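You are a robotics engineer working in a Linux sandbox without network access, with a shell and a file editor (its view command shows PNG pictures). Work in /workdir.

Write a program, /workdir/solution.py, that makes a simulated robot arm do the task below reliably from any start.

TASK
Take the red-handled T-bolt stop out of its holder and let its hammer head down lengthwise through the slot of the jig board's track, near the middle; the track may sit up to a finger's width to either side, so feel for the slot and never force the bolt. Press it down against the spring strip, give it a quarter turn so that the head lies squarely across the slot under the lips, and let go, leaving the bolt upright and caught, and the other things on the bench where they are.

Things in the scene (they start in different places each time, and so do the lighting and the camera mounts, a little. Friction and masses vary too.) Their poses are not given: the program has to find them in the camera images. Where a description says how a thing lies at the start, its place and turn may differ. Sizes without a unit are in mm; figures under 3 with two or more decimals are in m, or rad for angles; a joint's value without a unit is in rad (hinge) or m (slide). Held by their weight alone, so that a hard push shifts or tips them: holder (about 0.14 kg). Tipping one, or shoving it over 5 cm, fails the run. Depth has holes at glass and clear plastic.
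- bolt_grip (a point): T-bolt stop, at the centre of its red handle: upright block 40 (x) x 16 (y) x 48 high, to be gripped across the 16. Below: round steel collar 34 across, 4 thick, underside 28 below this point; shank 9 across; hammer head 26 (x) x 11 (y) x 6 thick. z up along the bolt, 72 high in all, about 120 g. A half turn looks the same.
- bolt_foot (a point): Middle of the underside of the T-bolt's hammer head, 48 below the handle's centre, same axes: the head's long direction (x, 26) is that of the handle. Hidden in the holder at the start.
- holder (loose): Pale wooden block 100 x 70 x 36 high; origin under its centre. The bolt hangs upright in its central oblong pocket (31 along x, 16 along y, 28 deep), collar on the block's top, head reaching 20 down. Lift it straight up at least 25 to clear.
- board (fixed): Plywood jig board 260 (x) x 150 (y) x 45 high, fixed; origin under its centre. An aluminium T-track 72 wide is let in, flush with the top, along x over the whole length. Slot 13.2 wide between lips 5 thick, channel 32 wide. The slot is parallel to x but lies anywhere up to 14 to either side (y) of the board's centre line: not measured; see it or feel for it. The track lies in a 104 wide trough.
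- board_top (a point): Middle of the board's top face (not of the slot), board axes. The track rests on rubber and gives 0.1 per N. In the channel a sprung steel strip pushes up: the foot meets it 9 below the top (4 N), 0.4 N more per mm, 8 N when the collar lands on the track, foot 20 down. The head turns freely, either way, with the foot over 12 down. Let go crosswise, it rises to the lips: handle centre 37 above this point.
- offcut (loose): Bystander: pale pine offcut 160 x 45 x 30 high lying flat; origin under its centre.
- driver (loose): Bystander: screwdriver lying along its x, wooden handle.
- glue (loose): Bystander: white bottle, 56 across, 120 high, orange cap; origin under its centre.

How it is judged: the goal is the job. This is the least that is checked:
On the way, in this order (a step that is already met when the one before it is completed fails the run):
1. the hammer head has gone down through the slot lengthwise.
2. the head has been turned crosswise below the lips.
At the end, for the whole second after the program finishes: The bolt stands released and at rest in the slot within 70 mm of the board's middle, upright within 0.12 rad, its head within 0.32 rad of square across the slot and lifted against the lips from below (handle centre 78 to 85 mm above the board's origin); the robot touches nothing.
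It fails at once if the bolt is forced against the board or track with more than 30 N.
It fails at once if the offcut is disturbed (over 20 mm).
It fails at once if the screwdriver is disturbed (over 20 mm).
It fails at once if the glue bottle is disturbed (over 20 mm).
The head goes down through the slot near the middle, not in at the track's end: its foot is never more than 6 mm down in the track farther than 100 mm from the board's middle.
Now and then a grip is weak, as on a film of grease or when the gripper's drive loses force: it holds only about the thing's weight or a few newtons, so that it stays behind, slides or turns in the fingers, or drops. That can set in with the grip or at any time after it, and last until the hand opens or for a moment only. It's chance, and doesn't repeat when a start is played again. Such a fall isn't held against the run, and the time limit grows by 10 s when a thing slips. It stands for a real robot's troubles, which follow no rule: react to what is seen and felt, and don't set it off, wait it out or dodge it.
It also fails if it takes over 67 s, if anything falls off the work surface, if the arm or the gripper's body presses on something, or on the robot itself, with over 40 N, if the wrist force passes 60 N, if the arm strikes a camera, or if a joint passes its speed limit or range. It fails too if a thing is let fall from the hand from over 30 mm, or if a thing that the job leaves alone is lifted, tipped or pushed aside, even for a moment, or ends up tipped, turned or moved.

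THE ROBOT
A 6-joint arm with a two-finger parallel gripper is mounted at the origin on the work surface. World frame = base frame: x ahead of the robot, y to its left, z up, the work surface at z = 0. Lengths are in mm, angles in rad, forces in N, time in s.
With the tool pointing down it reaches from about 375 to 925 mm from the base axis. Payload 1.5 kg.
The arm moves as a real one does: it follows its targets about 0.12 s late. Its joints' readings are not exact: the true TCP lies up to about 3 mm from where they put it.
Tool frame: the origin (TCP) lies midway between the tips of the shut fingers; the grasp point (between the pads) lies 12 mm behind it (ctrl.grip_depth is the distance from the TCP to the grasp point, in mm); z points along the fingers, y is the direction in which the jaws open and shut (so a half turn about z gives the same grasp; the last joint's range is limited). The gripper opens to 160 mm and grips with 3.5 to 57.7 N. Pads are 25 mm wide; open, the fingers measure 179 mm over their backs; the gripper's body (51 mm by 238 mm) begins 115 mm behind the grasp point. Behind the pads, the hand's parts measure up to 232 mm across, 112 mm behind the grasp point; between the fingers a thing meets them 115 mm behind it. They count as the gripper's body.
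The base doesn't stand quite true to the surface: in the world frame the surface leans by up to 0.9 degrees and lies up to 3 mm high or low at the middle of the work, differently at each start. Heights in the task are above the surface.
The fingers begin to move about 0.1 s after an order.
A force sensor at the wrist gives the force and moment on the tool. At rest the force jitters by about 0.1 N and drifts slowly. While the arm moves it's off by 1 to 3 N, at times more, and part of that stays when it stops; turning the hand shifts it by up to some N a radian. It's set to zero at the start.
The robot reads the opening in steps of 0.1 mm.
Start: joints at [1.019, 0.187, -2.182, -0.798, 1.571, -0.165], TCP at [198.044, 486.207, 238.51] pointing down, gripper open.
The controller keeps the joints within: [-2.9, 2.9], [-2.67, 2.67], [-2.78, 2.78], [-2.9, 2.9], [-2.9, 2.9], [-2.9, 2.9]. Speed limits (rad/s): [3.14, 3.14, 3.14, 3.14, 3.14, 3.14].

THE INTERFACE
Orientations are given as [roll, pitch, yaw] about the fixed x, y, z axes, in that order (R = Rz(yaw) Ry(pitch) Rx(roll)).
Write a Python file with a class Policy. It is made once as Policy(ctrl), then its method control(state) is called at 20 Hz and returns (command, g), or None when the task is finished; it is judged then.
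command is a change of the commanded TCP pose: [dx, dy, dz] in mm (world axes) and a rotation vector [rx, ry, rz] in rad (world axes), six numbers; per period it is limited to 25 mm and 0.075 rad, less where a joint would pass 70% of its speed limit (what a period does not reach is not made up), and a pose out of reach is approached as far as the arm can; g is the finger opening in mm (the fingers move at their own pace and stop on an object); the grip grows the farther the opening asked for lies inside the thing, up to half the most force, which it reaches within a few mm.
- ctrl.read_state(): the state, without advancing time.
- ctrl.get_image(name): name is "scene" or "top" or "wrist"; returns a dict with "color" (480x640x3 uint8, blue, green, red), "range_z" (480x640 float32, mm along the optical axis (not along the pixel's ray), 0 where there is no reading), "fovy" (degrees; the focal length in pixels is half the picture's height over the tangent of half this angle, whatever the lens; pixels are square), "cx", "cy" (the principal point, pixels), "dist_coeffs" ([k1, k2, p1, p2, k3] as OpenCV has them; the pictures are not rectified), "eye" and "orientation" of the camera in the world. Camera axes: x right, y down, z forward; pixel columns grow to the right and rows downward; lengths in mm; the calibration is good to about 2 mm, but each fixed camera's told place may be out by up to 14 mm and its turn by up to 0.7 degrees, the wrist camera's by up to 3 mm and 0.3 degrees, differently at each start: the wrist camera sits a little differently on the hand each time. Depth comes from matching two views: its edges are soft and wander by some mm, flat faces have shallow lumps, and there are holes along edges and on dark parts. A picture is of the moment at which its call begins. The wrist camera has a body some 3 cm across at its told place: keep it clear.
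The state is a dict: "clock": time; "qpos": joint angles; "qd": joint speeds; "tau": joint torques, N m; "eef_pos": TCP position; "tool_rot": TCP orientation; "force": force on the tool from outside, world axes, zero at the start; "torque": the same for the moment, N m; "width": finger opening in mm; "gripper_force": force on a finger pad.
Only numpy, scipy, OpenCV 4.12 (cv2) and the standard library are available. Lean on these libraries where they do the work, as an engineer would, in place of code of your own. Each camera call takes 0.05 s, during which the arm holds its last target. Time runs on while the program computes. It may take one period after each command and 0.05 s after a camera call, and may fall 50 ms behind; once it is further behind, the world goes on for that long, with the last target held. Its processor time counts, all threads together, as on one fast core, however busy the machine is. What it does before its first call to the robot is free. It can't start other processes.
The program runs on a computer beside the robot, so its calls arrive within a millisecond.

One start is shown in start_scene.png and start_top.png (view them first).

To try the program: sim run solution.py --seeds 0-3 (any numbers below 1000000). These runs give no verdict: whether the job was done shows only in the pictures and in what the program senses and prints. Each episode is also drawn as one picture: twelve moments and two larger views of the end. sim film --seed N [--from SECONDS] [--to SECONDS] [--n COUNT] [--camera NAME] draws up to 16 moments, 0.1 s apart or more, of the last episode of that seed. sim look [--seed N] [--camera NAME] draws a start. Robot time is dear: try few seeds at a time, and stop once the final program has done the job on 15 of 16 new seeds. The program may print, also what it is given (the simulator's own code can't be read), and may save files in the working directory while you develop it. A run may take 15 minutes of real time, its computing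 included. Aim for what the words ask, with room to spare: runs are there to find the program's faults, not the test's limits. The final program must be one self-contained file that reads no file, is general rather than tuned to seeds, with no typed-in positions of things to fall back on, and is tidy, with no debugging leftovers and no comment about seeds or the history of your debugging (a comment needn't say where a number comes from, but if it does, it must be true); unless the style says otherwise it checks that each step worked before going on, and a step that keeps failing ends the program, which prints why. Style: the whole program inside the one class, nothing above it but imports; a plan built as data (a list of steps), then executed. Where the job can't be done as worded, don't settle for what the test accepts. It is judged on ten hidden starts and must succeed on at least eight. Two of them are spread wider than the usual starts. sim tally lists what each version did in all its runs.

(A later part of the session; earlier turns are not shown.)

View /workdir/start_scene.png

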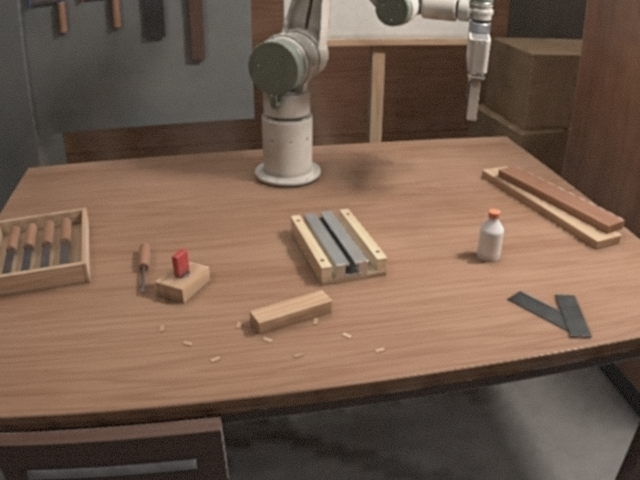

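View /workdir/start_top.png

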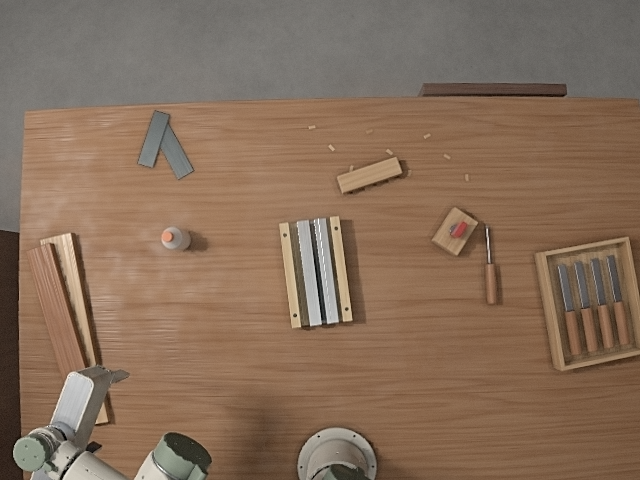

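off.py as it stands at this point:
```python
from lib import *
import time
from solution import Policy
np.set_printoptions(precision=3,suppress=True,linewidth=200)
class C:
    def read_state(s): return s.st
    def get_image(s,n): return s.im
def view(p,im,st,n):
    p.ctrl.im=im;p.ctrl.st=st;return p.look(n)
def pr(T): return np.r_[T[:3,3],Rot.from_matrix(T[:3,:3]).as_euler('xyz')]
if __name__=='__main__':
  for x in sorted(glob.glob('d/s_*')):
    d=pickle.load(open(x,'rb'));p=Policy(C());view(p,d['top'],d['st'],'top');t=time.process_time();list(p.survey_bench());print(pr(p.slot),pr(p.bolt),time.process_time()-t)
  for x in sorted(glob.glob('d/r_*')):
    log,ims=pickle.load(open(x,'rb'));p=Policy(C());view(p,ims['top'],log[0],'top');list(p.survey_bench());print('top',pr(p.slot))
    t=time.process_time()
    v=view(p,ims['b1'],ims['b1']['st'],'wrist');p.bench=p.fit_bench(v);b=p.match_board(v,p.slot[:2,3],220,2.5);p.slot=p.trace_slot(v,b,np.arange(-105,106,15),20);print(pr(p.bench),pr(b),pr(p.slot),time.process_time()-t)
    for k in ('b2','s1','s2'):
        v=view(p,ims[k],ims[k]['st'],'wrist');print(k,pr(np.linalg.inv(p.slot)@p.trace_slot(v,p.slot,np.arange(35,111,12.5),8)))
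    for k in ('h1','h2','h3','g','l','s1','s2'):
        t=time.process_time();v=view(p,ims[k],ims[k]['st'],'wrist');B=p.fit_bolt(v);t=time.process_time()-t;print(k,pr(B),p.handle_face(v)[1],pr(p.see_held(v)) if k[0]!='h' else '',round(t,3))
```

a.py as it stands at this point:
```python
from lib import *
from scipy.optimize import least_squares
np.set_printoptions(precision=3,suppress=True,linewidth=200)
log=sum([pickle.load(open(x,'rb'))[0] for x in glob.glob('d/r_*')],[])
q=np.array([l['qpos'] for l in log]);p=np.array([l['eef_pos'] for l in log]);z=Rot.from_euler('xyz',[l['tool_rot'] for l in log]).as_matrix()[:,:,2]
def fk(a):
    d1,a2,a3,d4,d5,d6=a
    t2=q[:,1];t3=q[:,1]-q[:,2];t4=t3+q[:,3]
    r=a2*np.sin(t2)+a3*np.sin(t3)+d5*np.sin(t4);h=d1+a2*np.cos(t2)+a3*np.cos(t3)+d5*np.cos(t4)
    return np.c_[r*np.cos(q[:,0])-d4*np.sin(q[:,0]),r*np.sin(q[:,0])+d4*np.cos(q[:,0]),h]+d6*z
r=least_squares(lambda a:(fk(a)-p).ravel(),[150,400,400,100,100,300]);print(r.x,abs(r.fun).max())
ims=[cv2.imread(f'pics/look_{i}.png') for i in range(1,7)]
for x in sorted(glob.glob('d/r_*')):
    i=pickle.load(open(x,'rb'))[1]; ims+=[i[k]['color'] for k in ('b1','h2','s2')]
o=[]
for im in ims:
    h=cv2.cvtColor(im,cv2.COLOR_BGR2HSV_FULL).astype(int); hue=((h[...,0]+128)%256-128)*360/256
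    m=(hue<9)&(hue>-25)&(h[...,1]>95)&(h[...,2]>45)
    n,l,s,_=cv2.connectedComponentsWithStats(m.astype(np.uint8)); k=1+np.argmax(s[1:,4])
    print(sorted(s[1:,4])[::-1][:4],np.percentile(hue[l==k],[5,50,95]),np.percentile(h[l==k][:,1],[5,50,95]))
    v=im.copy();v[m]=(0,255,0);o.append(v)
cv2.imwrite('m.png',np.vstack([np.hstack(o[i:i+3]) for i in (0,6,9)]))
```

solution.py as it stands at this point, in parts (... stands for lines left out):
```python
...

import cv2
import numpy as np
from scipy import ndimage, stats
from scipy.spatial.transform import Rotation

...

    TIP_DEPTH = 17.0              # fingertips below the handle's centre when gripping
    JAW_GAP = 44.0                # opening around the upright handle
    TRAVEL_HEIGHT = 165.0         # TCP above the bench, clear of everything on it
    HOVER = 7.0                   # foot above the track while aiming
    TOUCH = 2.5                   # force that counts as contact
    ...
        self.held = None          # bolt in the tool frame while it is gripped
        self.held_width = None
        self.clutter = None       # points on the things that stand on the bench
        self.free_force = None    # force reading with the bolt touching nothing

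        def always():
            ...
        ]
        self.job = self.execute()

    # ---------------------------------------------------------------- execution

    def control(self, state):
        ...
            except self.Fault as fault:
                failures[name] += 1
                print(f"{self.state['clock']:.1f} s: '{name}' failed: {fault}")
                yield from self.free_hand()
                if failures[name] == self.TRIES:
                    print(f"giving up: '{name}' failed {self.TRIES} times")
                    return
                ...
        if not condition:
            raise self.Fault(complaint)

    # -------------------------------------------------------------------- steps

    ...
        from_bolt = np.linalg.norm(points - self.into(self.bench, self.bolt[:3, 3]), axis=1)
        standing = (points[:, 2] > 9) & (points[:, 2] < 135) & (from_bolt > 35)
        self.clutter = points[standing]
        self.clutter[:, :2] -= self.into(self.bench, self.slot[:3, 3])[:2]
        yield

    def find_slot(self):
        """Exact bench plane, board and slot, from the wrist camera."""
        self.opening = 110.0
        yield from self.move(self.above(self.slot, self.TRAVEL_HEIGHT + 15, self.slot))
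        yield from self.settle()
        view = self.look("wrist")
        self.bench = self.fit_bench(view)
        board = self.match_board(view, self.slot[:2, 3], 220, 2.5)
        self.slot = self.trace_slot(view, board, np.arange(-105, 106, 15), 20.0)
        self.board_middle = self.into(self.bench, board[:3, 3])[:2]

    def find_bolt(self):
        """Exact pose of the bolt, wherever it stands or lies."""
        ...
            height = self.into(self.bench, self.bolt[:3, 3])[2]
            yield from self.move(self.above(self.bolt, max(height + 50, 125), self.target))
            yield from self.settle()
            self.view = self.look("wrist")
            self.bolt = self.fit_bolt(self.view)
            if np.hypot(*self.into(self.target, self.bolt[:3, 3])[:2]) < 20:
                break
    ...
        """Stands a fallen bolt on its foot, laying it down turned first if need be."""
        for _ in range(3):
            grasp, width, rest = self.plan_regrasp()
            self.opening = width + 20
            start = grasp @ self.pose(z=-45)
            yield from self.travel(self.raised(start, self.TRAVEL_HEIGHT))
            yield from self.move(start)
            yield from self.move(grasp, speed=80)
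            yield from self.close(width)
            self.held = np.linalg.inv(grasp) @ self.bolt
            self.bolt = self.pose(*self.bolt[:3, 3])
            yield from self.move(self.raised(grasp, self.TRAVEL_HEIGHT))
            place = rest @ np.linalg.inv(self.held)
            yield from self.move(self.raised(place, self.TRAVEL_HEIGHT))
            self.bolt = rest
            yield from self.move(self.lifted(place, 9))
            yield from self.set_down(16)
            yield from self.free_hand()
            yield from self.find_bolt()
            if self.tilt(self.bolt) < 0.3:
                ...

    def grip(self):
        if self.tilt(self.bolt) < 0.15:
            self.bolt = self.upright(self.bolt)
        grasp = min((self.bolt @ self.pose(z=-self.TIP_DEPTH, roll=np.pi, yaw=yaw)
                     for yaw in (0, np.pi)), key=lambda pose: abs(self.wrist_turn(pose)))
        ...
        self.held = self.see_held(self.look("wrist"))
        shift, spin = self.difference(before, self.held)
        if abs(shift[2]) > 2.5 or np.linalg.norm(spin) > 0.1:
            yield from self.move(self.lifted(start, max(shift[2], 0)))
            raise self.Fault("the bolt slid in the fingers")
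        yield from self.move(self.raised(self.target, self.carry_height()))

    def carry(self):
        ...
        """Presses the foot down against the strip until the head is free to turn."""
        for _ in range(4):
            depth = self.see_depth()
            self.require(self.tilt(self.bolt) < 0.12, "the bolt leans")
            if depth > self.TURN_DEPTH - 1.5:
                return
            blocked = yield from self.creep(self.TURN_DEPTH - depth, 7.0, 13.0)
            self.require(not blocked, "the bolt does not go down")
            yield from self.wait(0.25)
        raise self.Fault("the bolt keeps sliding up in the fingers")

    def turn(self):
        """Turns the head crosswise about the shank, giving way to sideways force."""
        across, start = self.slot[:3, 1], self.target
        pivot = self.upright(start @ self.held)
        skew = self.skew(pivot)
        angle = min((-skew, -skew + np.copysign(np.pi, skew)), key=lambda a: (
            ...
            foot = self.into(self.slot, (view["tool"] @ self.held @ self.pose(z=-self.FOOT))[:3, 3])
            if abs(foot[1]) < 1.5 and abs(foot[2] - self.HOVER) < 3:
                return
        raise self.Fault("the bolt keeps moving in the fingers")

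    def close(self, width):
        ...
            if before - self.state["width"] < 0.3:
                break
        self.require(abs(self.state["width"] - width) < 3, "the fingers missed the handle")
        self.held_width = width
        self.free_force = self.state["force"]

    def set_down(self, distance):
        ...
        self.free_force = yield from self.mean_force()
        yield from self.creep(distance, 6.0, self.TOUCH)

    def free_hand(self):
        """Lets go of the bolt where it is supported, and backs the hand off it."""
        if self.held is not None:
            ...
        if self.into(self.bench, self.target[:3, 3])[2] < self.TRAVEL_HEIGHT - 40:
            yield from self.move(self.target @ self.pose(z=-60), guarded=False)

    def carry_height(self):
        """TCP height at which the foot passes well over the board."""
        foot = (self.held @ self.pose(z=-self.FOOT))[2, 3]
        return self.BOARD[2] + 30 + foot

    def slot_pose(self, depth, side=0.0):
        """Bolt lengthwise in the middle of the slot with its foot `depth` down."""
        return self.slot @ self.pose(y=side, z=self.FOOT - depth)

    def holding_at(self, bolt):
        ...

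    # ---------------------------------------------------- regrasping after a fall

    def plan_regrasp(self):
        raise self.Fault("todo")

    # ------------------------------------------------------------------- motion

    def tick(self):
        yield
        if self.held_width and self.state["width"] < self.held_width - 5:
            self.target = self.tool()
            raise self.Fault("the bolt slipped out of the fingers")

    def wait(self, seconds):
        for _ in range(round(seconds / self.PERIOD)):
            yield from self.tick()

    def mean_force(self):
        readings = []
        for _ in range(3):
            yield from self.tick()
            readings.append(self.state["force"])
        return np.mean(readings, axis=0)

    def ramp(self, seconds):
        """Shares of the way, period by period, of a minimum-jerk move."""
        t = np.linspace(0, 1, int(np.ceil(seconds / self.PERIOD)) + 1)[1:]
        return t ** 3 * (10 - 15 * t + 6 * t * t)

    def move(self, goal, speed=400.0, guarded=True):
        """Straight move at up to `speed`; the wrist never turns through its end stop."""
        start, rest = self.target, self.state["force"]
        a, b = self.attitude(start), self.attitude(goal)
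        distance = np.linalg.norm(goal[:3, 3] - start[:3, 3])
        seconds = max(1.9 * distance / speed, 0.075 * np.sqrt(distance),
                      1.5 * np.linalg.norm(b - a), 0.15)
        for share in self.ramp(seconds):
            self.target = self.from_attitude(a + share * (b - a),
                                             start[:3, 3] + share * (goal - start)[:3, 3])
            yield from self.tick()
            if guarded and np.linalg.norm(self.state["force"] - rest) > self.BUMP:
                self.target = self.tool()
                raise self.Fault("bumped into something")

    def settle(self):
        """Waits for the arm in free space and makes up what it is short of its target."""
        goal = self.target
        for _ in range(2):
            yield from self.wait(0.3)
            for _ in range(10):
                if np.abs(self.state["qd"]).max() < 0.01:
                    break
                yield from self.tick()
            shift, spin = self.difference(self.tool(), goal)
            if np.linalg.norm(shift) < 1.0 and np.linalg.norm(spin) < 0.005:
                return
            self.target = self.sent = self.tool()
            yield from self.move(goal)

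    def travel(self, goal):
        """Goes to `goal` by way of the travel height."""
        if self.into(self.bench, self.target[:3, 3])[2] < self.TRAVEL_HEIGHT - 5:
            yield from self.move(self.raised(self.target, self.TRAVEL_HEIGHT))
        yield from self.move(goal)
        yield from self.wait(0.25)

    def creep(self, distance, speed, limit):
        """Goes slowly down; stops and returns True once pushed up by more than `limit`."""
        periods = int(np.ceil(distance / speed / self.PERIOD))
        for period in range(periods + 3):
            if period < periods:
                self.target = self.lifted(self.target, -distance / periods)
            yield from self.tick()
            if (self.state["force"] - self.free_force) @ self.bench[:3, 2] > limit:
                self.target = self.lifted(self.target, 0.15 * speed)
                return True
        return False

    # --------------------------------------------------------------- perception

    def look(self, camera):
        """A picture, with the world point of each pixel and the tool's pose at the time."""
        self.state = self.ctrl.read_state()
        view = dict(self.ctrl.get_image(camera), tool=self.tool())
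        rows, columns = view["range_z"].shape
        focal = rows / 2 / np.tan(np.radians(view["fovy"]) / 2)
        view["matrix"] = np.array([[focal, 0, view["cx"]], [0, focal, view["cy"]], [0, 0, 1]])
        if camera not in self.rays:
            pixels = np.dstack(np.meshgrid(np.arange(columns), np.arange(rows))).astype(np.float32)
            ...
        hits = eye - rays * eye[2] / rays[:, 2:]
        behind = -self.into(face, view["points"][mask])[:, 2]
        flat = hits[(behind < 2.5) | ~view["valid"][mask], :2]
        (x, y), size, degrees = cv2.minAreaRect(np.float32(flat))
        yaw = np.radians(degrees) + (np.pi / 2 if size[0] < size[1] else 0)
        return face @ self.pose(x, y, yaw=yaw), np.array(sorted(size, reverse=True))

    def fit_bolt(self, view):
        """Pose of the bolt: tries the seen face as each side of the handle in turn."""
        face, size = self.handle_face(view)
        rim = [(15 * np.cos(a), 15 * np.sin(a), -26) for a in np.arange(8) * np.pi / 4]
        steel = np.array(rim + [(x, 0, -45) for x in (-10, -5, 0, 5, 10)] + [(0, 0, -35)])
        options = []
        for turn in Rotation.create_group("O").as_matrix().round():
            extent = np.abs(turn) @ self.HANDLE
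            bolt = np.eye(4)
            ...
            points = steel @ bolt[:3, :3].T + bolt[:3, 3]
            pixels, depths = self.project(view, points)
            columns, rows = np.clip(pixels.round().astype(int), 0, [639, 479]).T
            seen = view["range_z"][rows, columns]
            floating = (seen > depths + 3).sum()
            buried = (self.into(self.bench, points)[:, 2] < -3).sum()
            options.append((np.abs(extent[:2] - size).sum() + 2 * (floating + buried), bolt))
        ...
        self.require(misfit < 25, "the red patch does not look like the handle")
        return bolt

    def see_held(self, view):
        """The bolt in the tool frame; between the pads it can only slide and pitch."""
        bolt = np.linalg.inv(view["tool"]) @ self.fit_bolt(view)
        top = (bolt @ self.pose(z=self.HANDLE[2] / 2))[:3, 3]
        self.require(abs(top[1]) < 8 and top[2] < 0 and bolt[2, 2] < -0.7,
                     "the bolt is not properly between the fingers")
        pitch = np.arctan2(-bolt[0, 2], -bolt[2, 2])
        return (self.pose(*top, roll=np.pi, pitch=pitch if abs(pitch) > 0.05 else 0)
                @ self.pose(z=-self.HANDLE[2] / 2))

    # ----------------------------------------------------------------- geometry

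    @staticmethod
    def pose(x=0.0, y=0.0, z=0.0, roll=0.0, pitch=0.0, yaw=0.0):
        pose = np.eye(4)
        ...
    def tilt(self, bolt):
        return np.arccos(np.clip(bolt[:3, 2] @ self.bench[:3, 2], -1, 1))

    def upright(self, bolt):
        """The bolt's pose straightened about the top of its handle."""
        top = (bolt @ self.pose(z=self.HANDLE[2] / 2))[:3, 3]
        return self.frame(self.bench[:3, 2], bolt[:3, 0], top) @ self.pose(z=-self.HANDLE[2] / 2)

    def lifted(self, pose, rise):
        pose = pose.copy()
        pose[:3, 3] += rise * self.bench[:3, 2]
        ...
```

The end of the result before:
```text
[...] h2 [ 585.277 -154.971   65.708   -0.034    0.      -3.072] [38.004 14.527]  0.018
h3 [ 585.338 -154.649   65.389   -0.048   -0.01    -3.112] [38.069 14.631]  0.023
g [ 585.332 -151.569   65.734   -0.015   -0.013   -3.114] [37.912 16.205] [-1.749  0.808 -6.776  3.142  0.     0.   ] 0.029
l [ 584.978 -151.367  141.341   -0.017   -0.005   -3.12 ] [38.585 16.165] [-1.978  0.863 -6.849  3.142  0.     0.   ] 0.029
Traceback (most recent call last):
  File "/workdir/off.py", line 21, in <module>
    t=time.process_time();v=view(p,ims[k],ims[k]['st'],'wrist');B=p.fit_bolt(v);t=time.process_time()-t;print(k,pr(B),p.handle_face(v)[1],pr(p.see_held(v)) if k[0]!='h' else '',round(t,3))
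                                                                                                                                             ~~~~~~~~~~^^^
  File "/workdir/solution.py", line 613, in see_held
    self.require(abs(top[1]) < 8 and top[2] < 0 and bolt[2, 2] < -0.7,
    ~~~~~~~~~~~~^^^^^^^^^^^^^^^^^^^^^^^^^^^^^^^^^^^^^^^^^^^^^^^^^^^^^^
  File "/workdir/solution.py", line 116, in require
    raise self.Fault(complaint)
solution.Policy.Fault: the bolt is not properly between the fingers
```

```bash
cd /workdir; cat > ed.py <<'E'
s=open('solution.py').read()
def rep(a,b):
    global s
    assert s.count(a)==1,(s.count(a),a)
    s=s.replace(a,b)
def between(a,b,new):
    global s
    i=s.index(a);j=s.index(b,i);s=s[:i]+new+s[j:]
between('        (x, y), size, degrees = cv2.minAreaRect','    def fit_bolt','''        _, size, degrees = cv2.minAreaRect(np.float32(flat))
        yaw = np.radians(degrees) + (np.pi / 2 if size[0] < size[1] else 0)
        if max(size) > 1.6 * min(size):
            yaw = np.arctan2(*np.linalg.eigh(np.cov(flat.T))[1][::-1, 1])
        turn = self.pose(yaw=yaw)
        low, high = np.percentile(flat @ turn[:2, :2], [1, 99], axis=0)
        return face @ turn @ self.pose(*(low + high) / 2), high - low

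''')
rep('''        options = []
        for turn in Rot''','''        nearest = cv2.erode(view["range_z"], np.ones((5, 5), np.uint8))
        options = []
        for turn in Rot''')
rep('''            seen = view["range_z"][rows, columns]
            floating = (seen > depths + 3).sum()''','''            floating = (nearest[rows, columns] > depths + 3).sum()''')
between('    def see_held','    # ------------------------------------------------------'+'----------- geometry','''    def see_held(self, view):
        """The bolt in the tool frame, from its top; angles within the noise count as none."""
        face, size = self.handle_face(view)
        face = np.linalg.inv(view["tool"]) @ face
        top = face[:3, 3]
        self.require(abs(top[1]) < 8 and top[2] < 3 and face[2, 2] < -0.8 and size[1] < 24,
                     "the bolt is not properly between the fingers")
        pitch = np.arctan2(-face[0, 2], -face[2, 2])
        yaw = np.arctan(face[1, 0] / face[0, 0])
        return (self.pose(*top, np.pi, pitch * (abs(pitch) > 0.05), yaw * (abs(yaw) > 0.12))
                @ self.pose(z=-self.HANDLE[2] / 2))

''')
between('    def plan_regrasp','    # ------------------------------------------------------------------- motion','''    def plan_regrasp(self):
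        """A grasp on the fallen bolt, its width, and the pose to leave the bolt in.

        The hand leans one way to pick the bolt up and the other way to stand it. Where
        it can't, the bolt is laid down pointing across the arm's direction, where it can.
        """
        obstacles = self.obstacles()
        grasps = []
        for quarter, angle, depth in itertools.product(
                range(4), np.radians(np.arange(-170, 181, 10)), (12, 7, 2)):
            width = self.HANDLE[1 - quarter % 2]
            if width == self.HANDLE[1] and abs(angle) > 2:
                continue          # the collar is in the fingers' way
            hold = self.pose(roll=np.pi, pitch=angle, yaw=quarter * np.pi / 2) @ self.pose(z=depth)
            lean = np.linalg.norm(self.attitude(self.bolt @ hold)[:2])
            if lean < self.MAX_LEAN:
                stands = abs(angle) < self.MAX_LEAN
                cost = (max(lean, abs(angle)) if stands else 2 + lean) - 0.02 * depth
                cost += 0.03 * abs(self.wrist_turn(self.bolt @ hold))
                grasps.append((cost, hold, width, stands))
        spots = self.free_spots(obstacles)
        for _, hold, width, stands in sorted(grasps, key=lambda grasp: grasp[0]):
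            if not self.hand_fits(self.bolt @ hold, width + self.SPARE, obstacles):
                continue
            yaw = self.attitude(self.bolt @ hold)[2]
            for spot in spots:
                rests = [spot @ rest for rest in self.resting_poses(stands, width)]
                for rest in sorted(rests, key=lambda r: abs(self.attitude(r @ hold)[2] - yaw)):
                    if self.hand_fits(rest @ hold, width + 30, obstacles, bench=False):
                        return self.bolt @ hold, width, rest
        raise self.Fault("no way to get hold of the fallen bolt")

    def resting_poses(self, standing, width):
        """Poses at rest on the bench, in a frame whose x points away from the base."""
        if standing:
            return [self.pose(z=self.FOOT, yaw=k * np.pi / 2) for k in range(4)]
        if width == self.HANDLE[1]:
            lying = [self.pose(z=self.HANDLE[0] / 2, pitch=side * np.pi / 2, yaw=np.pi / 2)
                     for side in (1, -1)]
        else:                     # on its broad side, propped up by the collar
            lying = [self.pose(z=12.5, roll=side * (np.pi / 2 + 0.19)) for side in (1, -1)]
        return [self.pose(yaw=yaw) @ pose for pose in lying for yaw in (0, np.pi)]

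    def obstacles(self):
        """Points, in the bench frame, on all that stands on the bench but the bolt."""
        view = self.close_up
        points = self.into(self.bench, view["points"])
        hand = ndimage.maximum_filter(view["valid"] & (points[..., 2] > 112), 15)
        keep = view["valid"] & ~hand & (points[..., 2] > 6)
        near = points[::4, ::4][keep[::4, ::4]]
        bolt = np.linalg.inv(self.bench) @ self.bolt
        own = (np.abs(self.into(bolt, near) + [0, 0, 12]) < [26, 23, 42]).all(axis=1)
        far = self.clutter[np.linalg.norm(self.clutter[:, :2] - bolt[:2, 3], axis=1) > 80]
        return np.vstack([near[~own], far, far * [1, 1, 0.5]])

    def free_spots(self, obstacles):
        """Frames on open bench within easy reach, the nearest to the bolt first."""
        tree = spatial.cKDTree(obstacles[:, :2])
        spots = [self.pose(yaw=bearing) @ self.pose(x=radius)
                 for bearing in np.arange(-0.7, 0.71, 0.07) for radius in range(440, 741, 30)]
        spots = [self.bench @ spot for spot in spots if tree.query(spot[:2, 3])[0] > 70]
        return sorted(spots, key=lambda spot: np.linalg.norm((spot - self.bolt)[:2, 3]))[:40]

    def hand_fits(self, tool, opening, obstacles, bench=True):
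        """Whether the arm can take this pose with the hand clear of everything."""
        wrist = (tool[:3, 3] - self.WRIST * tool[:3, 2])[:2]
        radius = np.linalg.norm(wrist)
        if not (380 < radius < 880 and abs(tool[:2, 2] @ wrist) < 0.42 * radius
                and tool[2, 2] < -np.cos(self.MAX_LEAN) and abs(self.wrist_turn(tool)) < 2.3):
            return False
        tool = np.linalg.inv(self.bench) @ tool
        gap = opening / 2
        boxes = np.array([[(-14, gap - 3, -125), (14, gap + 11, 1)],       # fingers
                          [(-14, -gap - 11, -125), (14, 3 - gap, 1)],
                          [(-40, -134, -230), (40, 134, -112)],            # body
                          [(40, -40, -235), (108, 25, -168)],              # camera
                          [(-70, -70, -360), (70, 70, -200)]])             # wrist
        lowest = tool[2, 3] + (boxes * tool[2, :3]).min(axis=1).sum(axis=1).min()
        if bench and lowest < 1:
            return False
        points = self.into(tool, obstacles)
        points = points[(np.abs(points - [0, 0, -180]) < [110, 135, 182]).all(axis=1)]
        return all(((points > low) & (points < high)).all(axis=1).sum() < 3 for low, high in boxes)

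''')
rep('from scipy import ndimage, stats','from scipy import ndimage, spatial, stats')
rep('''    TRAVEL_HEIGHT = 165.0 ''','''    SPARE = 18.0                  # opening beyond the width of a fallen bolt's handle
    TRAVEL_HEIGHT = 175.0 ''')
rep('self.opening = width + 20','self.opening = width + self.SPARE')
rep('self.TRAVEL_HEIGHT + 15, self.slot','self.TRAVEL_HEIGHT, self.slot')
rep('''            self.view = self.look("wrist")
            self.bolt = self.fit_bolt(self.view)''','''            self.close_up = self.look("wrist")
            self.bolt = self.fit_bolt(self.close_up)''')
rep('''        self.free_force = None  ''','''        self.close_up = None      # last wrist picture of the bolt at rest
        self.free_force = None  ''')
rep('''        self.clutter[:, :2] -= self.into(self.bench, self.slot[:3, 3])[:2]
''','')
rep('''        self.slot = self.trace_slot(view, board, np.arange(-105, 106, 15), 20.0)
        self.board_middle = self.into(self.bench, board[:3, 3])[:2]
''','''        self.clutter[:, :2] += (board - self.slot)[:2, 3]     # the top camera's error
        self.slot = self.trace_slot(view, board, np.arange(-105, 106, 15), 20.0)
''')
rep('''            self.bolt = self.pose(*self.bolt[:3, 3])
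''','')
rep('''            self.bolt = rest
''','')
rep('''            yield from self.move(self.lifted(start, max(shift[2], 0)))
''','''            yield from self.move(self.lifted(start, max(shift[2], 0)))
            self.held = None
''')
rep('''                yield from self.free_hand()
                if failures''','''                yield from self.abandon_grip()
                if failures''')
rep('''            self.target = self.tool()
            raise self.Fault("the bolt slipped out''','''            self.target = self.tool()
            self.bolt, self.held = self.tool() @ self.held, None
            raise self.Fault("the bolt slipped out''')
rep('''        self.held_width = width
        self.free_force''','''        self.held, self.held_width = np.linalg.inv(self.tool()) @ self.bolt, width
        self.free_force''')
rep('''            self.held = np.linalg.inv(grasp) @ self.bolt
''','')
rep('''    def free_hand(self):''','''    def abandon_grip(self):
        """After a fault: puts down whatever is still held, and frees the hand."""
        self.held_width = None
        if self.held is not None and not self.in_slot(self.tool() @ self.held):
            foot = self.tool() @ self.held @ self.pose(z=-self.FOOT)
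            yield from self.set_down(max(self.into(self.bench, foot[:3, 3])[2], 0) + 5)
        yield from self.free_hand()

    def free_hand(self):''')
between('    def carry_height','    def slot_pose','''    def carry_height(self):
        """TCP height at which the foot passes well over all on the way to the slot."""
        way = self.into(self.bench, np.linspace(self.target[:3, 3], self.slot[:3, 3], 15))
        beside = spatial.cKDTree(way[:, :2]).query(self.clutter[:, :2])[0] < 55
        highest = np.sort(np.r_[self.clutter[beside, 2], np.full(3, self.BOARD[2])])[-3]
        return highest + 25 + (self.held @ self.pose(z=-self.FOOT))[2, 3]

''')
rep('''            self.require(self.tilt(self.bolt) < 0.12, "the bolt leans")
            if depth''','''            if self.tilt(self.bolt) > 0.06:
                straight = self.upright(self.bolt, -self.FOOT)
                yield from self.move(straight @ np.linalg.inv(self.held), speed=25)
                yield from self.wait(0.25)
                continue
            if depth''')
rep('"the bolt keeps sliding up in the fingers"','"the bolt keeps moving in the fingers"')
between('    def upright','    def lifted','''    def upright(self, bolt, pivot):
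        """The bolt's pose straightened about the point `pivot` up its axis."""
        point = (bolt @ self.pose(z=pivot))[:3, 3]
        return self.frame(self.bench[:3, 2], bolt[:3, 0], point) @ self.pose(z=-pivot)

''')
rep('self.upright(self.bolt)','self.upright(self.bolt, self.HANDLE[2] / 2)')
rep('self.upright(start @ self.held)','self.upright(start @ self.held, -self.FOOT)')
open('solution.py','w').write(s)
E
python3 ed.py; python3 off.py | tail -26
cat > devtail.py <<'E'

import pickle, time, os
Base = Policy
class Policy(Base):
    DROP = os.environ.get('NOPE')
    def __init__(s, ctrl):
        np.set_printoptions(precision=2, suppress=True, linewidth=200)
        s.log=[]; s.ims=[]; s.step=''; s.id=int(time.time()*1000)%10**8
        super().__init__(ctrl)
        def wrap(n,a):
            def f():
                s.step=n; t=s.state['clock']; k=len(s.log)
                yield from a()
                F=np.array([l['force'] for l in s.log[k:]] or [np.zeros(3)])
                print(f"{s.state['clock']:.1f} {n}: maxF {abs(F).max(0)} F {s.state['force']} gf {s.state['gripper_force']:.1f}", 'held', None if s.held is None else s.pr(s.held), 'bolt/slot', s.pr(np.linalg.inv(s.slot)@s.bolt))
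            return f
        s.plan=[(n,wrap(n,a),c,b) for n,a,c,b in s.plan]
    def pr(s,T): return np.r_[T[:3,3],Rotation.from_matrix(T[:3,:3]).as_euler('xyz')]
    def look(s,c):
        v=super().look(c); s.ims.append(({k:v[k] for k in('color','range_z','fovy','cx','cy','dist_coeffs','eye','orientation')},s.state,c,s.step)); return v
    def control(s,st):
        r=super().control(st)
        s.log.append(dict(st,step=s.step,target=s.target,g=s.opening))
        if r is None or (st['clock']>65 and len(s.log)%60==0):
            print('id',s.id); pickle.dump((s.log,s.ims),open(f'd/e_{s.id}.pkl','wb'))
        return r
E
cat solution.py devtail.py > dev.py; sim run dev.py --seeds 0-2
```

```text
[453.158 217.136  35.167   0.013   0.013   0.269] [407.935 -55.443  43.948   0.      0.     -0.135] 0.12349659000000002
[487.66  152.033  54.21    0.009   0.007  -0.291] [ 593.958 -154.323   57.028    0.       0.      -0.254] 0.12198605899999992
top [453.158 217.136  35.167   0.013   0.013   0.269]
[0.    0.    5.188 0.001 0.015 0.   ] [460.025 198.35   43.552   0.005   0.014   0.269] [461.645 192.47   43.372   0.005   0.014   0.273] 0.38590978
b2 [ 0.    -0.176  0.651 -0.     0.     0.001]
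s1 [ 0.    -0.205  0.697 -0.     0.     0.001]
s2 [ 0.    -0.275  0.792 -0.     0.     0.001]
h1 [413.526 -66.708  64.202   0.025   0.026   0.228] [35.853 14.892]  0.019
h2 [413.848 -67.99   64.529  -0.01    0.015   0.228] [36.473 13.27 ]  0.014
h3 [414.163 -68.525  64.871  -0.036   0.021   0.24 ] [36.884 13.592]  0.021
g [413.32  -64.326  65.065   0.012   0.016   0.223] [36.223 15.417] [-0.475 -2.039 -7.933  3.142  0.     0.   ] 0.028
l [412.422 -64.741 141.6    -0.007   0.013   0.222] [37.653 15.614] [-1.08  -2.004 -7.918  3.142  0.     0.   ] 0.027
s1 [458.34  199.033 121.825   0.003   0.014   0.253] [37.542 15.727] [-1.083 -1.999 -7.981  3.142  0.     0.   ] 0.032
s2 [458.467 198.503 106.695  -0.039   0.021   0.248] [37.785 15.66 ] [-0.987 -1.996 -7.833  3.142  0.     0.   ] 0.029
top [487.66  152.033  54.21    0.009   0.007  -0.291]
[0.    0.    3.492 0.014 0.001 0.   ] [476.454 150.165  50.063   0.013   0.005  -0.291] [479.182 159.282  49.833   0.013   0.005  -0.286] 0.36225315999999985
b2 [ 0.    -0.361 -0.155  0.     0.    -0.002]
s1 [ 0.    -0.438 -0.103  0.     0.    -0.001]
s2 [ 0.    -0.468 -0.207  0.     0.    -0.001]
h1 [ 585.74  -155.105   65.798    0.03     0.002    0.087] [36.346 13.372]  0.015
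h2 [ 585.328 -154.937   65.709    0.034   -0.001    0.081] [36.669 13.55 ]  0.016
h3 [ 585.401 -154.638   65.389    0.048    0.009    0.057] [36.758 13.57 ]  0.02
g [ 585.16  -151.405   65.739    0.014    0.013    0.003] [36.661 15.008] [-1.914  0.637 -6.783  3.142  0.     0.   ] 0.027
l [ 585.074 -151.168  141.343    0.017    0.006   -0.003] [36.526 14.873] [-1.874  0.668 -6.851  3.142  0.     0.   ] 0.032
s1 [484.646 163.984 121.618   0.032   0.009  -0.319] [38.55  15.336] [-2.508  0.921 -6.774  3.142  0.     0.   ] 0.032
s2 [485.061 162.827 106.514  -0.011   0.012  -0.337] [36.918 15.392] [-1.606  0.952 -6.876  3.142  0.     0.   ] 0.033
seed 0: ran (23.76 s, 0.26 s of it while the program computed)
  peaks (forces smoothed over 0.04 s; joint_speed as a share of its limit): {'wrist_N': 4.68, 'joint_speed': 0.46}
  printed:
    0.2 survey bench: maxF [0. 0. 0.] F [-0.   -0.01 -0.06] gf 0.0 held None bolt/slot [ 189.64 -262.98    6.45   -0.01   -0.01    0.04]
    3.3 find slot: maxF [2.18 1.96 1.45] F [ 0.86 -1.31 -0.28] gf 0.0 held None bolt/slot [ 198.13 -268.45   11.55   -0.01   -0.      0.03]
    6.7 find bolt: maxF [1.77 2.88 2.22] F [ 0.93 -1.06  0.06] gf 0.0 held None bolt/slot [ 189.77 -270.88   20.31    0.02    0.01    0.34]
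    9.0 grip: maxF [1.34 1.49 1.14] F [ 0.53 -0.71  1.08] gf 28.8 held [  0.73   0.71 -16.94   3.14   0.     0.  ] bolt/slot [ 190.19 -271.19   20.31    0.      0.      0.34]
    10.0 lift: maxF [1.92 1.4  4.01] F [ 0.51 -0.47 -0.25] gf 28.8 held [  0.77   0.7  -16.91   3.14   0.     0.  ] bolt/slot [ 190.19 -271.19   20.31    0.      0.      0.34]
    11.8 carry: maxF [2.08 2.84 2.3 ] F [ 1.07 -1.65 -1.31] gf 28.8 held [  0.39   0.94 -16.88   3.14   0.     0.  ] bolt/slot [-0.56 -0.54 78.52  0.    0.   -0.  ]
    15.9 insert: maxF [1.43 1.72 2.96] F [ 0.37 -1.35  2.27] gf 28.8 held [  0.72   0.94 -17.04   3.14   0.     0.  ] bolt/slot [ 0.01  0.01 38.18  0.   -0.   -0.  ]
    17.3 press: maxF [2.24 1.4  4.71] F [ 2.11 -1.4   4.58] gf 28.8 held [  0.63   1.02 -16.96   3.14   0.     0.  ] bolt/slot [-0.49 -0.32 32.13 -0.    0.   -0.  ]
    19.7 turn: maxF [2.31 1.72 5.49] F [-0.68  1.18  4.92] gf 28.8 held [  0.91   0.89 -16.97   3.14   0.     0.  ] bolt/slot [-1.43  0.38 31.9   0.    0.    1.57]
    22.4 release: maxF [0.88 1.37 4.92] F [-0.35  0.49  0.03] gf 0.0 held None bolt/slot [-1.43  0.38 31.9   0.    0.    1.57]
    done: handle 36.7 mm above the track, -0.8 along and -0.4 across the slot, 0.014 rad off square, leaning 0.024 rad
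    22.5 inspect: maxF [0.35 0.49 0.03] F [-0.22  0.51 -0.16] gf 0.0 held None bolt/slot [-0.78 -0.39 36.72  0.01 -0.02 -1.56]
    id 14170249
seed 1: ran (24.23 s, 0.28 s of it while the program computed)
  peaks (forces smoothed over 0.04 s; joint_speed as a share of its limit): {'wrist_N': 5.46, 'joint_speed': 0.46}
  printed:
    0.2 survey bench: maxF [0. 0. 0.] F [ 0.02 -0.13  0.02] gf 0.0 held None bolt/slot [-116.23 -250.6    10.62   -0.01   -0.02   -0.4 ]
    2.9 find slot: maxF [1.5  1.56 1.28] F [-0.96  0.25 -0.03] gf 0.0 held None bolt/slot [-120.9  -224.17   -0.22    0.     -0.01   -0.41]
    6.3 find bolt: maxF [1.74 1.75 1.71] F [-1.43  0.46 -0.16] gf 0.0 held None bolt/slot [-117.98 -238.05   20.4    -0.03    0.     -0.02]
    8.7 grip: maxF [1.5  0.76 1.1 ] F [-0.73  0.27  0.62] gf 28.8 held [ -0.88  -1.86 -18.07   3.14   0.     0.  ] bolt/slot [-117.9  -237.44   20.39    0.      0.     -0.02]
    9.8 lift: maxF [1.27 0.56 3.48] F [-0.62 -0.46  0.43] gf 23.1 held [ -0.71  -1.97 -18.07   3.14   0.     0.  ] bolt/slot [-117.9  -237.44   20.39    0.      0.     -0.02]
    11.2 carry: maxF [1.32 2.43 2.18] F [-0.7  -0.63 -1.5 ] gf 23.1 held [ -0.66  -2.04 -18.02   3.14   0.     0.  ] bolt/slot [-1.74 -0.22 77.55  0.    0.   -0.  ]
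    15.1 insert: maxF [1.56 0.68 3.37] F [-1.27 -0.39  2.36] gf 23.1 held [ -0.38  -1.94 -18.1    3.14   0.     0.  ] bolt/slot [ 0.03  0.02 39.02  0.   -0.   -0.  ]
    17.8 press: maxF [1.47 0.43 4.7 ] F [-1.04 -0.07  4.65] gf 23.1 held [ -0.1   -1.91 -23.33   3.14   0.     0.  ] bolt/slot [-0.21 -0.06 32.11  0.    0.   -0.  ]
    20.2 turn: maxF [1.64 1.6  5.25] F [ 0.99 -1.44  4.84] gf 23.1 held [ -0.04  -2.02 -23.36   3.14   0.     0.  ] bolt/slot [-0.36 -0.37 32.24 -0.    0.    1.57]
    22.8 release: maxF [2.55 1.65 5.05] F [0.57 0.65 0.02] gf 0.0 held None bolt/slot [-0.36 -0.37 32.24 -0.    0.    1.57]
    done: handle 36.8 mm above the track, -0.0 along and -0.8 across the slot, 0.005 rad off square, leaning 0.024 rad
    22.9 inspect: maxF [0.57 0.65 0.02] F [0.63 0.82 0.07] gf 0.0 held None bolt/slot [-0.02 -0.77 36.81 -0.02  0.01  1.58]
    id 14170133
seed 2: ran (24.32 s, 0.27 s of it while the program computed)
  peaks (forces smoothed over 0.04 s; joint_speed as a share of its limit): {'wrist_N': 5.07, 'joint_speed': 0.46}
  printed:
    0.2 survey bench: maxF [0. 0. 0.] F [-0.18 -0.22 -0.21] gf 0.0 held None bolt/slot [ -93.82 -308.91    9.01   -0.01    0.     -0.04]
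    3.6 find slot: maxF [1.4  1.12 1.18] F [-0.35 -0.55  0.15] gf 0.0 held None bolt/slot [ -79.01 -305.14   15.99   -0.01   -0.     -0.05]
    7.1 find bolt: maxF [1.55 1.81 1.72] F [-0.29 -0.44  0.11] gf 0.0 held None bolt/slot [ -90.76 -311.34   19.23   -0.03    0.01    0.28]
    9.4 grip: maxF [1.13 0.89 1.07] F [-0.27 -0.49  0.01] gf 28.8 held [  0.56   0.22 -17.71   3.14   0.     0.  ] bolt/slot [ -90.75 -310.56   19.22    0.      0.      0.28]
    10.4 lift: maxF [1.18 0.99 3.6 ] F [-0.38 -0.43  0.75] gf 28.8 held [  0.58   0.36 -17.68   3.14   0.     0.  ] bolt/slot [ -90.75 -310.56   19.22    0.      0.      0.28]
    12.1 carry: maxF [2.01 1.98 1.82] F [-0.12 -0.55 -1.46] gf 28.8 held [  0.26   0.28 -17.66   3.14   0.     0.  ] bolt/slot [-2.17 -0.79 80.3  -0.    0.   -0.  ]
    16.7 insert: maxF [1.28 1.23 3.12] F [-0.92 -0.38  2.05] gf 28.8 held [  0.27   0.26 -17.71   3.14   0.     0.  ] bolt/slot [ 0.75  0.07 38.79  0.   -0.   -0.  ]
    18.2 press: maxF [1.03 0.62 5.03] F [0.87 0.11 5.11] gf 28.8 held [  0.26   0.22 -17.77   3.14   0.     0.  ] bolt/slot [ 0.44 -0.08 32.11  0.   -0.   -0.  ]
    20.7 turn: maxF [1.19 1.06 5.44] F [ 0.18 -0.38  4.95] gf 28.8 held [  0.25   0.98 -17.64   3.14   0.     0.  ] bolt/slot [ 0.47  0.06 31.5   0.    0.    1.57]
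    22.9 release: maxF [1.64 0.73 5.02] F [-0.09 -0.04  0.14] gf 0.0 held None bolt/slot [ 0.47  0.06 31.5   0.    0.    1.57]
    done: handle 36.8 mm above the track, -0.3 along and 0.7 across the slot, 0.005 rad off square, leaning 0.032 rad
    23.0 inspect: maxF [0.09 0.04 0.14] F [0.11 0.06 0.46] gf 0.0 held None bolt/slot [-0.29  0.68 36.85 -0.03  0.01 -1.57]
    id 14170376
seed 0 drawn, picture: /workdir/pics/film_9_0.png
seed 1 drawn, picture: /workdir/pics/film_9_1.png
seed 2 drawn, picture: /workdir/pics/film_9_2.png
3 run
```

View /workdir/pics/film_9_1.png

```bash
cd /workdir; cat > droptail.py <<'E'

Dev = Policy
class Policy(Dev):
    n=None
    def control(s,st):
        r=super().control(st)
        if s.n is None and s.step=='carry':
            s.n=0; s.at=WHEN[int(abs(s.slot[0,3])*7)%len(WHEN)]
        if s.n is not None:
            s.n+=1
            if s.at<=s.n<s.at+3 and r is not None:
                if s.n==s.at: print('DROP',s.at,st['clock'],st['eef_pos'])
                s.held_width=s.held_width; return r[0],30.0
        return r
    def plan_regrasp(s):
        t=time.process_time(); print('fallen',s.pr(s.bolt),'axis',s.bolt[:3,2]); g,w,r=super().plan_regrasp()
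        print(' grasp',s.attitude(g),g[:3,3],w,'rest',s.pr(r),'place',s.attitude(r@np.linalg.inv(s.bolt)@g),round(time.process_time()-t,2)); return g,w,r
E
(cat solution.py devtail.py droptail.py; echo "WHEN=[8,12,16]") > drop.py; sim run drop.py --seeds 3-5
```

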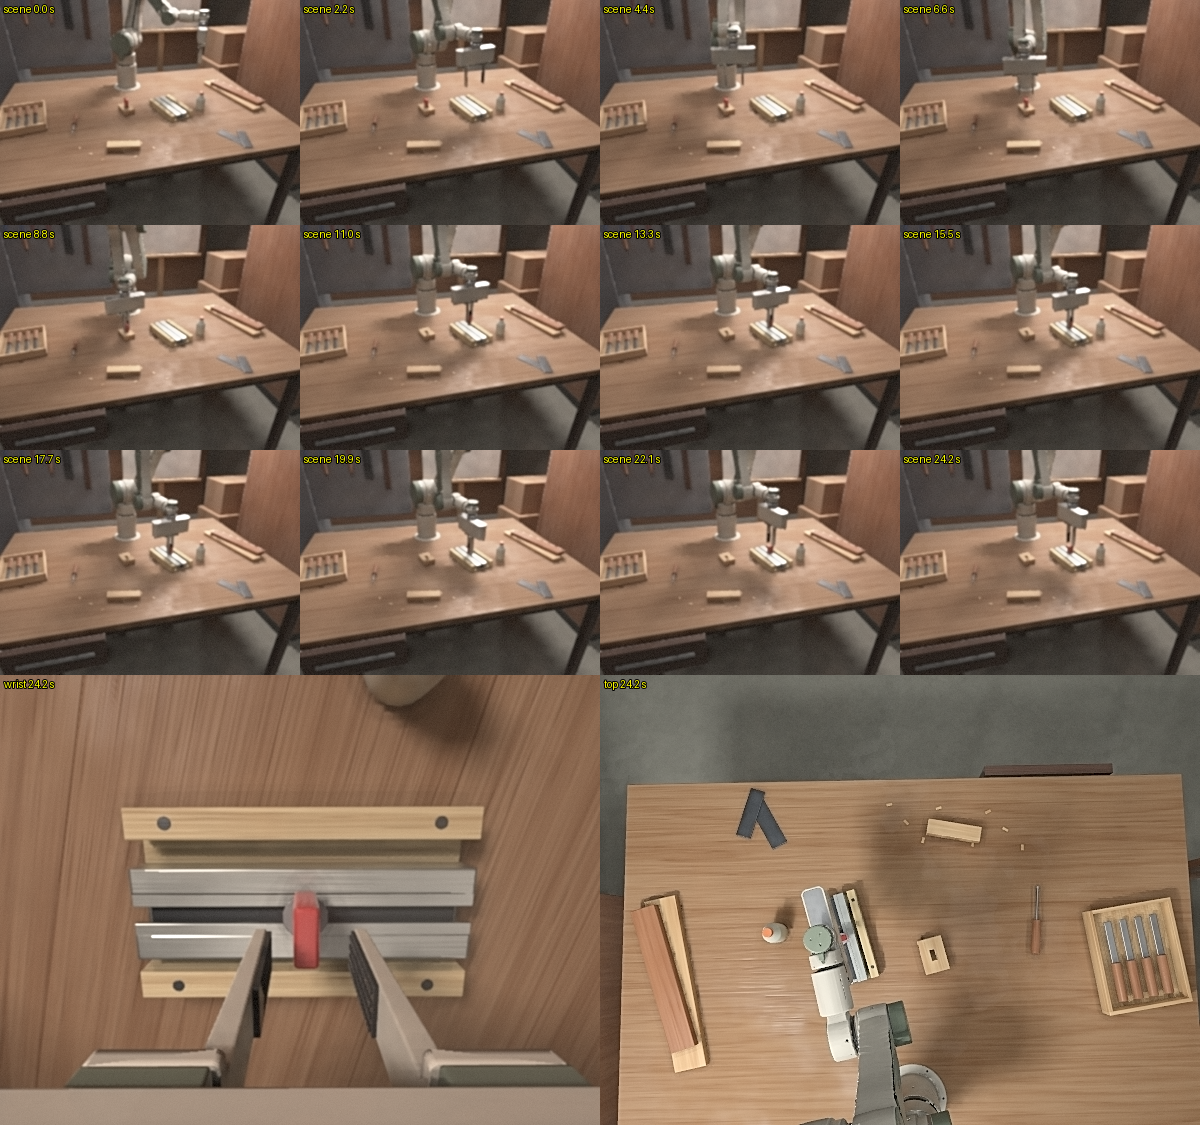

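```text
seed 3: stopped at 67.00 s: out of time (67.0 s, 0.28 s of it while the program computed)
  peaks (forces smoothed over 0.04 s; joint_speed as a share of its limit): {'wrist_N': 10.9, 'joint_speed': 0.4}
  printed:
    0.2 survey bench: maxF [0. 0. 0.] F [-0.44 -0.1  -0.04] gf 0.0 held None bolt/slot [ -50.6  -434.13    6.67   -0.      0.01   -0.5 ]
    3.4 find slot: maxF [1.25 1.8  1.59] F [-0.21 -0.81 -0.89] gf 0.0 held None bolt/slot [ -40.91 -434.39   20.15   -0.01    0.01   -0.48]
    7.3 find bolt: maxF [0.98 2.44 1.99] F [ 0.   -1.04 -0.52] gf 0.0 held None bolt/slot [ -39.67 -425.79   20.88    0.01   -0.01   -0.16]
    9.6 grip: maxF [0.78 1.11 1.32] F [-0.62 -0.47  0.65] gf 28.8 held [  0.7    0.22 -17.66   3.14   0.     0.  ] bolt/slot [ -39.9  -425.95   20.88    0.      0.     -0.16]
    10.8 lift: maxF [1.   1.31 4.19] F [-0.47 -0.28 -0.46] gf 28.8 held [  0.69   0.18 -17.59   3.14   0.     0.  ] bolt/slot [ -39.9  -425.95   20.88    0.      0.     -0.16]
    DROP 12 11.3333 [ 546.12 -210.23  133.24]
    11.7 s: 'carry' failed: the bolt slipped out of the fingers
    14.7 find bolt: maxF [0.71 1.69 2.7 ] F [-0.5  -0.31 -0.69] gf 0.0 held None bolt/slot [ -21.9  -264.29  -31.49    1.75    0.     -3.07]
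    fallen [556.58 -77.62   8.37   1.74   0.02  -3.01] axis [-0.12  0.98 -0.17]
     grasp [ 0.   -0.02 -1.44] [556.69 -77.59   1.38] 40.0 rest [554.32 -78.29   7.33   1.75   0.01   3.  ] place [-0.01 -0.01 -1.71] 0.07
    fallen [554.28 -78.1    8.42   1.75   0.01   3.01] axis [ 0.13  0.98 -0.17]
     grasp [-0.   -0.01 -1.71] [554.37 -78.11   1.42] 40.0 rest [554.32 -78.29   7.33   1.75   0.01   3.  ] place [-0.01 -0.01 -1.71] 0.07
    fallen [554.   -78.21   8.45   1.75   0.02   3.01] axis [ 0.13  0.98 -0.18]
     grasp [-0.   -0.02 -1.7 ] [554.11 -78.24   1.45] 40.0 rest [ 606.17 -129.4     7.59    1.75    0.01    2.93] place [-0.01 -0.01 -1.78] 0.07
    60.2 s: 'stand bolt up' failed: the bolt will not stay upright
    62.7 find bolt: maxF [0.73 1.59 1.87] F [ 0.08 -0.41 -0.39] gf 0.0 held None bolt/slot [  25.01 -318.44  -31.29    1.76   -0.01    2.89]
    fallen [ 606.42 -129.08    8.82    1.75    0.      2.94] axis [ 0.19  0.96 -0.18]
     grasp [-0.   -0.   -1.77] [ 606.42 -129.11    1.82] 40.0 rest [ 606.17 -129.4     7.59    1.75    0.01    2.93] place [-0.01 -0.01 -1.78] 0.06
seed 4: stopped at 67.00 s: out of time (67.0 s, 0.23 s of it while the program computed)
  peaks (forces smoothed over 0.04 s; joint_speed as a share of its limit): {'wrist_N': 9.05, 'joint_speed': 0.49}
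  printed:
    0.2 survey bench: maxF [0. 0. 0.] F [ 0.2  -0.07  0.06] gf 0.0 held None bolt/slot [ -35.45 -504.05   12.38    0.01   -0.01   -0.23]
    3.5 find slot: maxF [1.42 1.77 2.35] F [0.62 1.16 0.23] gf 0.0 held None bolt/slot [ -56.79 -502.88   11.79    0.     -0.01   -0.26]
    7.8 find bolt: maxF [1.68 2.87 2.07] F [ 0.51  1.1  -0.31] gf 0.0 held None bolt/slot [ -41.9  -507.28   20.4    -0.03   -0.      0.5 ]
    10.7 grip: maxF [1.07 1.71 0.84] F [-0.08  0.66  0.52] gf 28.8 held [  0.39   0.15 -17.29   3.14   0.     0.  ] bolt/slot [ -42.26 -506.75   20.39    0.      0.      0.5 ]
    11.8 lift: maxF [0.84 1.27 4.12] F [0.3  0.5  0.32] gf 28.8 held [  0.37   0.15 -17.28   3.14   0.     0.  ] bolt/slot [ -42.26 -506.75   20.39    0.      0.      0.5 ]
    DROP 8 12.1333 [ 458.33 -246.5   107.59]
    12.5 s: 'carry' failed: the bolt slipped out of the fingers
    16.6 find bolt: maxF [1.64 1.56 1.58] F [ 0.46  0.94 -0.03] gf 0.0 held None bolt/slot [ -79.   -424.55  -31.2     1.76    0.01   -2.62]
    fallen [ 441.1  -162.25   14.39    1.76    0.     -2.86] axis [-0.27  0.94 -0.19]
     grasp [-0.01 -0.   -1.29] [ 441.13 -162.33    7.39] 40.0 rest [ 489.12 -104.23   12.85    1.76   -0.01    2.93] place [-0.02  0.01 -1.78] 0.06
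    fallen [ 490.05 -104.36   13.52    1.75   -0.02    2.94] axis [ 0.19  0.96 -0.18]
     grasp [-0.    0.02 -1.77] [ 489.9  -104.39    6.52] 40.0 rest [ 489.12 -104.23   12.85    1.76   -0.01    2.93] place [-0.02  0.01 -1.78] 0.06
    fallen [ 489.15 -104.03   13.56    1.75   -0.01    2.92] axis [ 0.21  0.96 -0.18]
     grasp [0.   0.01 1.35] [ 489.07 -104.03    6.56] 40.0 rest [ 489.12 -104.23   12.85    1.76   -0.01    2.93] place [-0.02  0.01  1.36] 0.06
    61.9 s: 'stand bolt up' failed: the bolt will not stay upright
    64.4 find bolt: maxF [0.99 1.4  2.08] F [ 0.67  0.83 -0.08] gf 0.0 held None bolt/slot [ -46.38 -356.23  -31.52    1.75   -0.     -3.12]
    fallen [ 489.19 -103.79   13.59    1.75   -0.01    2.92] axis [ 0.22  0.96 -0.18]
     grasp [-0.    0.01  1.35] [ 489.11 -103.8     6.59] 40.0 rest [ 489.12 -104.23   12.85    1.76   -0.01    2.93] place [-0.02  0.01  1.36] 0.06
    id 14209326
seed 5: stopped at 67.00 s: out of time (67.0 s, 0.23 s of it while the program computed)
  peaks (forces smoothed over 0.04 s; joint_speed as a share of its limit): {'wrist_N': 11.03, 'joint_speed': 0.39}
  printed:
    0.2 survey bench: maxF [0. 0. 0.] F [ 0.   -0.09 -0.01] gf 0.0 held None bolt/slot [  30.06 -415.65    6.01   -0.01   -0.01   -0.42]
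    3.6 find slot: maxF [1.57 1.78 1.18] F [ 0.72 -0.28 -0.27] gf 0.0 held None bolt/slot [  29.78 -401.     -0.35   -0.01   -0.01   -0.43]
    7.6 find bolt: maxF [1.62 1.79 2.34] F [ 0.73 -0.66 -0.13] gf 0.0 held None bolt/slot [  35.4  -404.38   19.38   -0.02    0.     -0.49]
    9.8 grip: maxF [1.67 0.94 1.83] F [ 0.53 -0.22  1.28] gf 28.8 held [  0.13   0.99 -17.63   3.14   0.     0.  ] bolt/slot [  35.71 -404.01   19.38    0.      0.     -0.49]
    10.8 lift: maxF [1.77 1.04 3.7 ] F [ 0.83 -0.5   0.38] gf 28.8 held [  0.1    1.04 -17.55   3.14   0.     0.  ] bolt/slot [  35.71 -404.01   19.38    0.      0.     -0.49]
    DROP 16 11.5833 [ 546.76 -255.38   98.72]
    12.0 s: 'carry' failed: the bolt slipped out of the fingers
    15.4 find bolt: maxF [1.6  1.53 1.96] F [ 0.53 -0.4  -0.06] gf 0.0 held None bolt/slot [  36.19 -162.6   -32.11    1.75    0.      3.13]
    fallen [574.86 -98.11   6.92   1.73  -0.     3.  ] axis [ 0.14  0.98 -0.16]
     grasp [ 0.01 -0.   -1.71] [574.87 -98.02  -0.08] 40.0 rest [584.24 -82.49   6.82   1.75  -0.     3.  ] place [-0.    0.   -1.71] 0.07
    fallen [586.24 -82.89   6.97   1.74   0.01   2.99] axis [ 0.15  0.97 -0.17]
     grasp [ 0.   -0.01  1.42] [586.29 -82.85  -0.03] 40.0 rest [584.24 -82.49   6.82   1.75  -0.     3.  ] place [-0.    0.    1.43] 0.06
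    fallen [586.18 -82.65   7.     1.74   0.     2.99] axis [ 0.15  0.97 -0.17]
     grasp [ 0.   -0.01  1.42] [586.22 -82.62  -0.  ] 40.0 rest [584.24 -82.49   6.82   1.75  -0.     3.  ] place [-0.    0.    1.43] 0.06
    61.0 s: 'stand bolt up' failed: the bolt will not stay upright
    63.6 find bolt: maxF [1.51 1.02 2.4 ] F [ 0.56 -0.41  0.11] gf 0.0 held None bolt/slot [  45.67 -145.89  -32.24    1.76   -0.      3.12]
    fallen [586.39 -82.74   6.99   1.74  -0.     2.99] axis [ 0.15  0.97 -0.17]
     grasp [0.   0.   1.42] [586.36 -82.72  -0.01] 40.0 rest [584.24 -82.49   6.82   1.75  -0.     3.  ] place [-0.    0.    1.43] 0.06
    id 14209313
seed 3 drawn, picture: /workdir/pics/film_12_3.png
seed 4 drawn, picture: /workdir/pics/film_12_4.png
seed 5 drawn, picture: /workdir/pics/film_12_5.png
3 run
```

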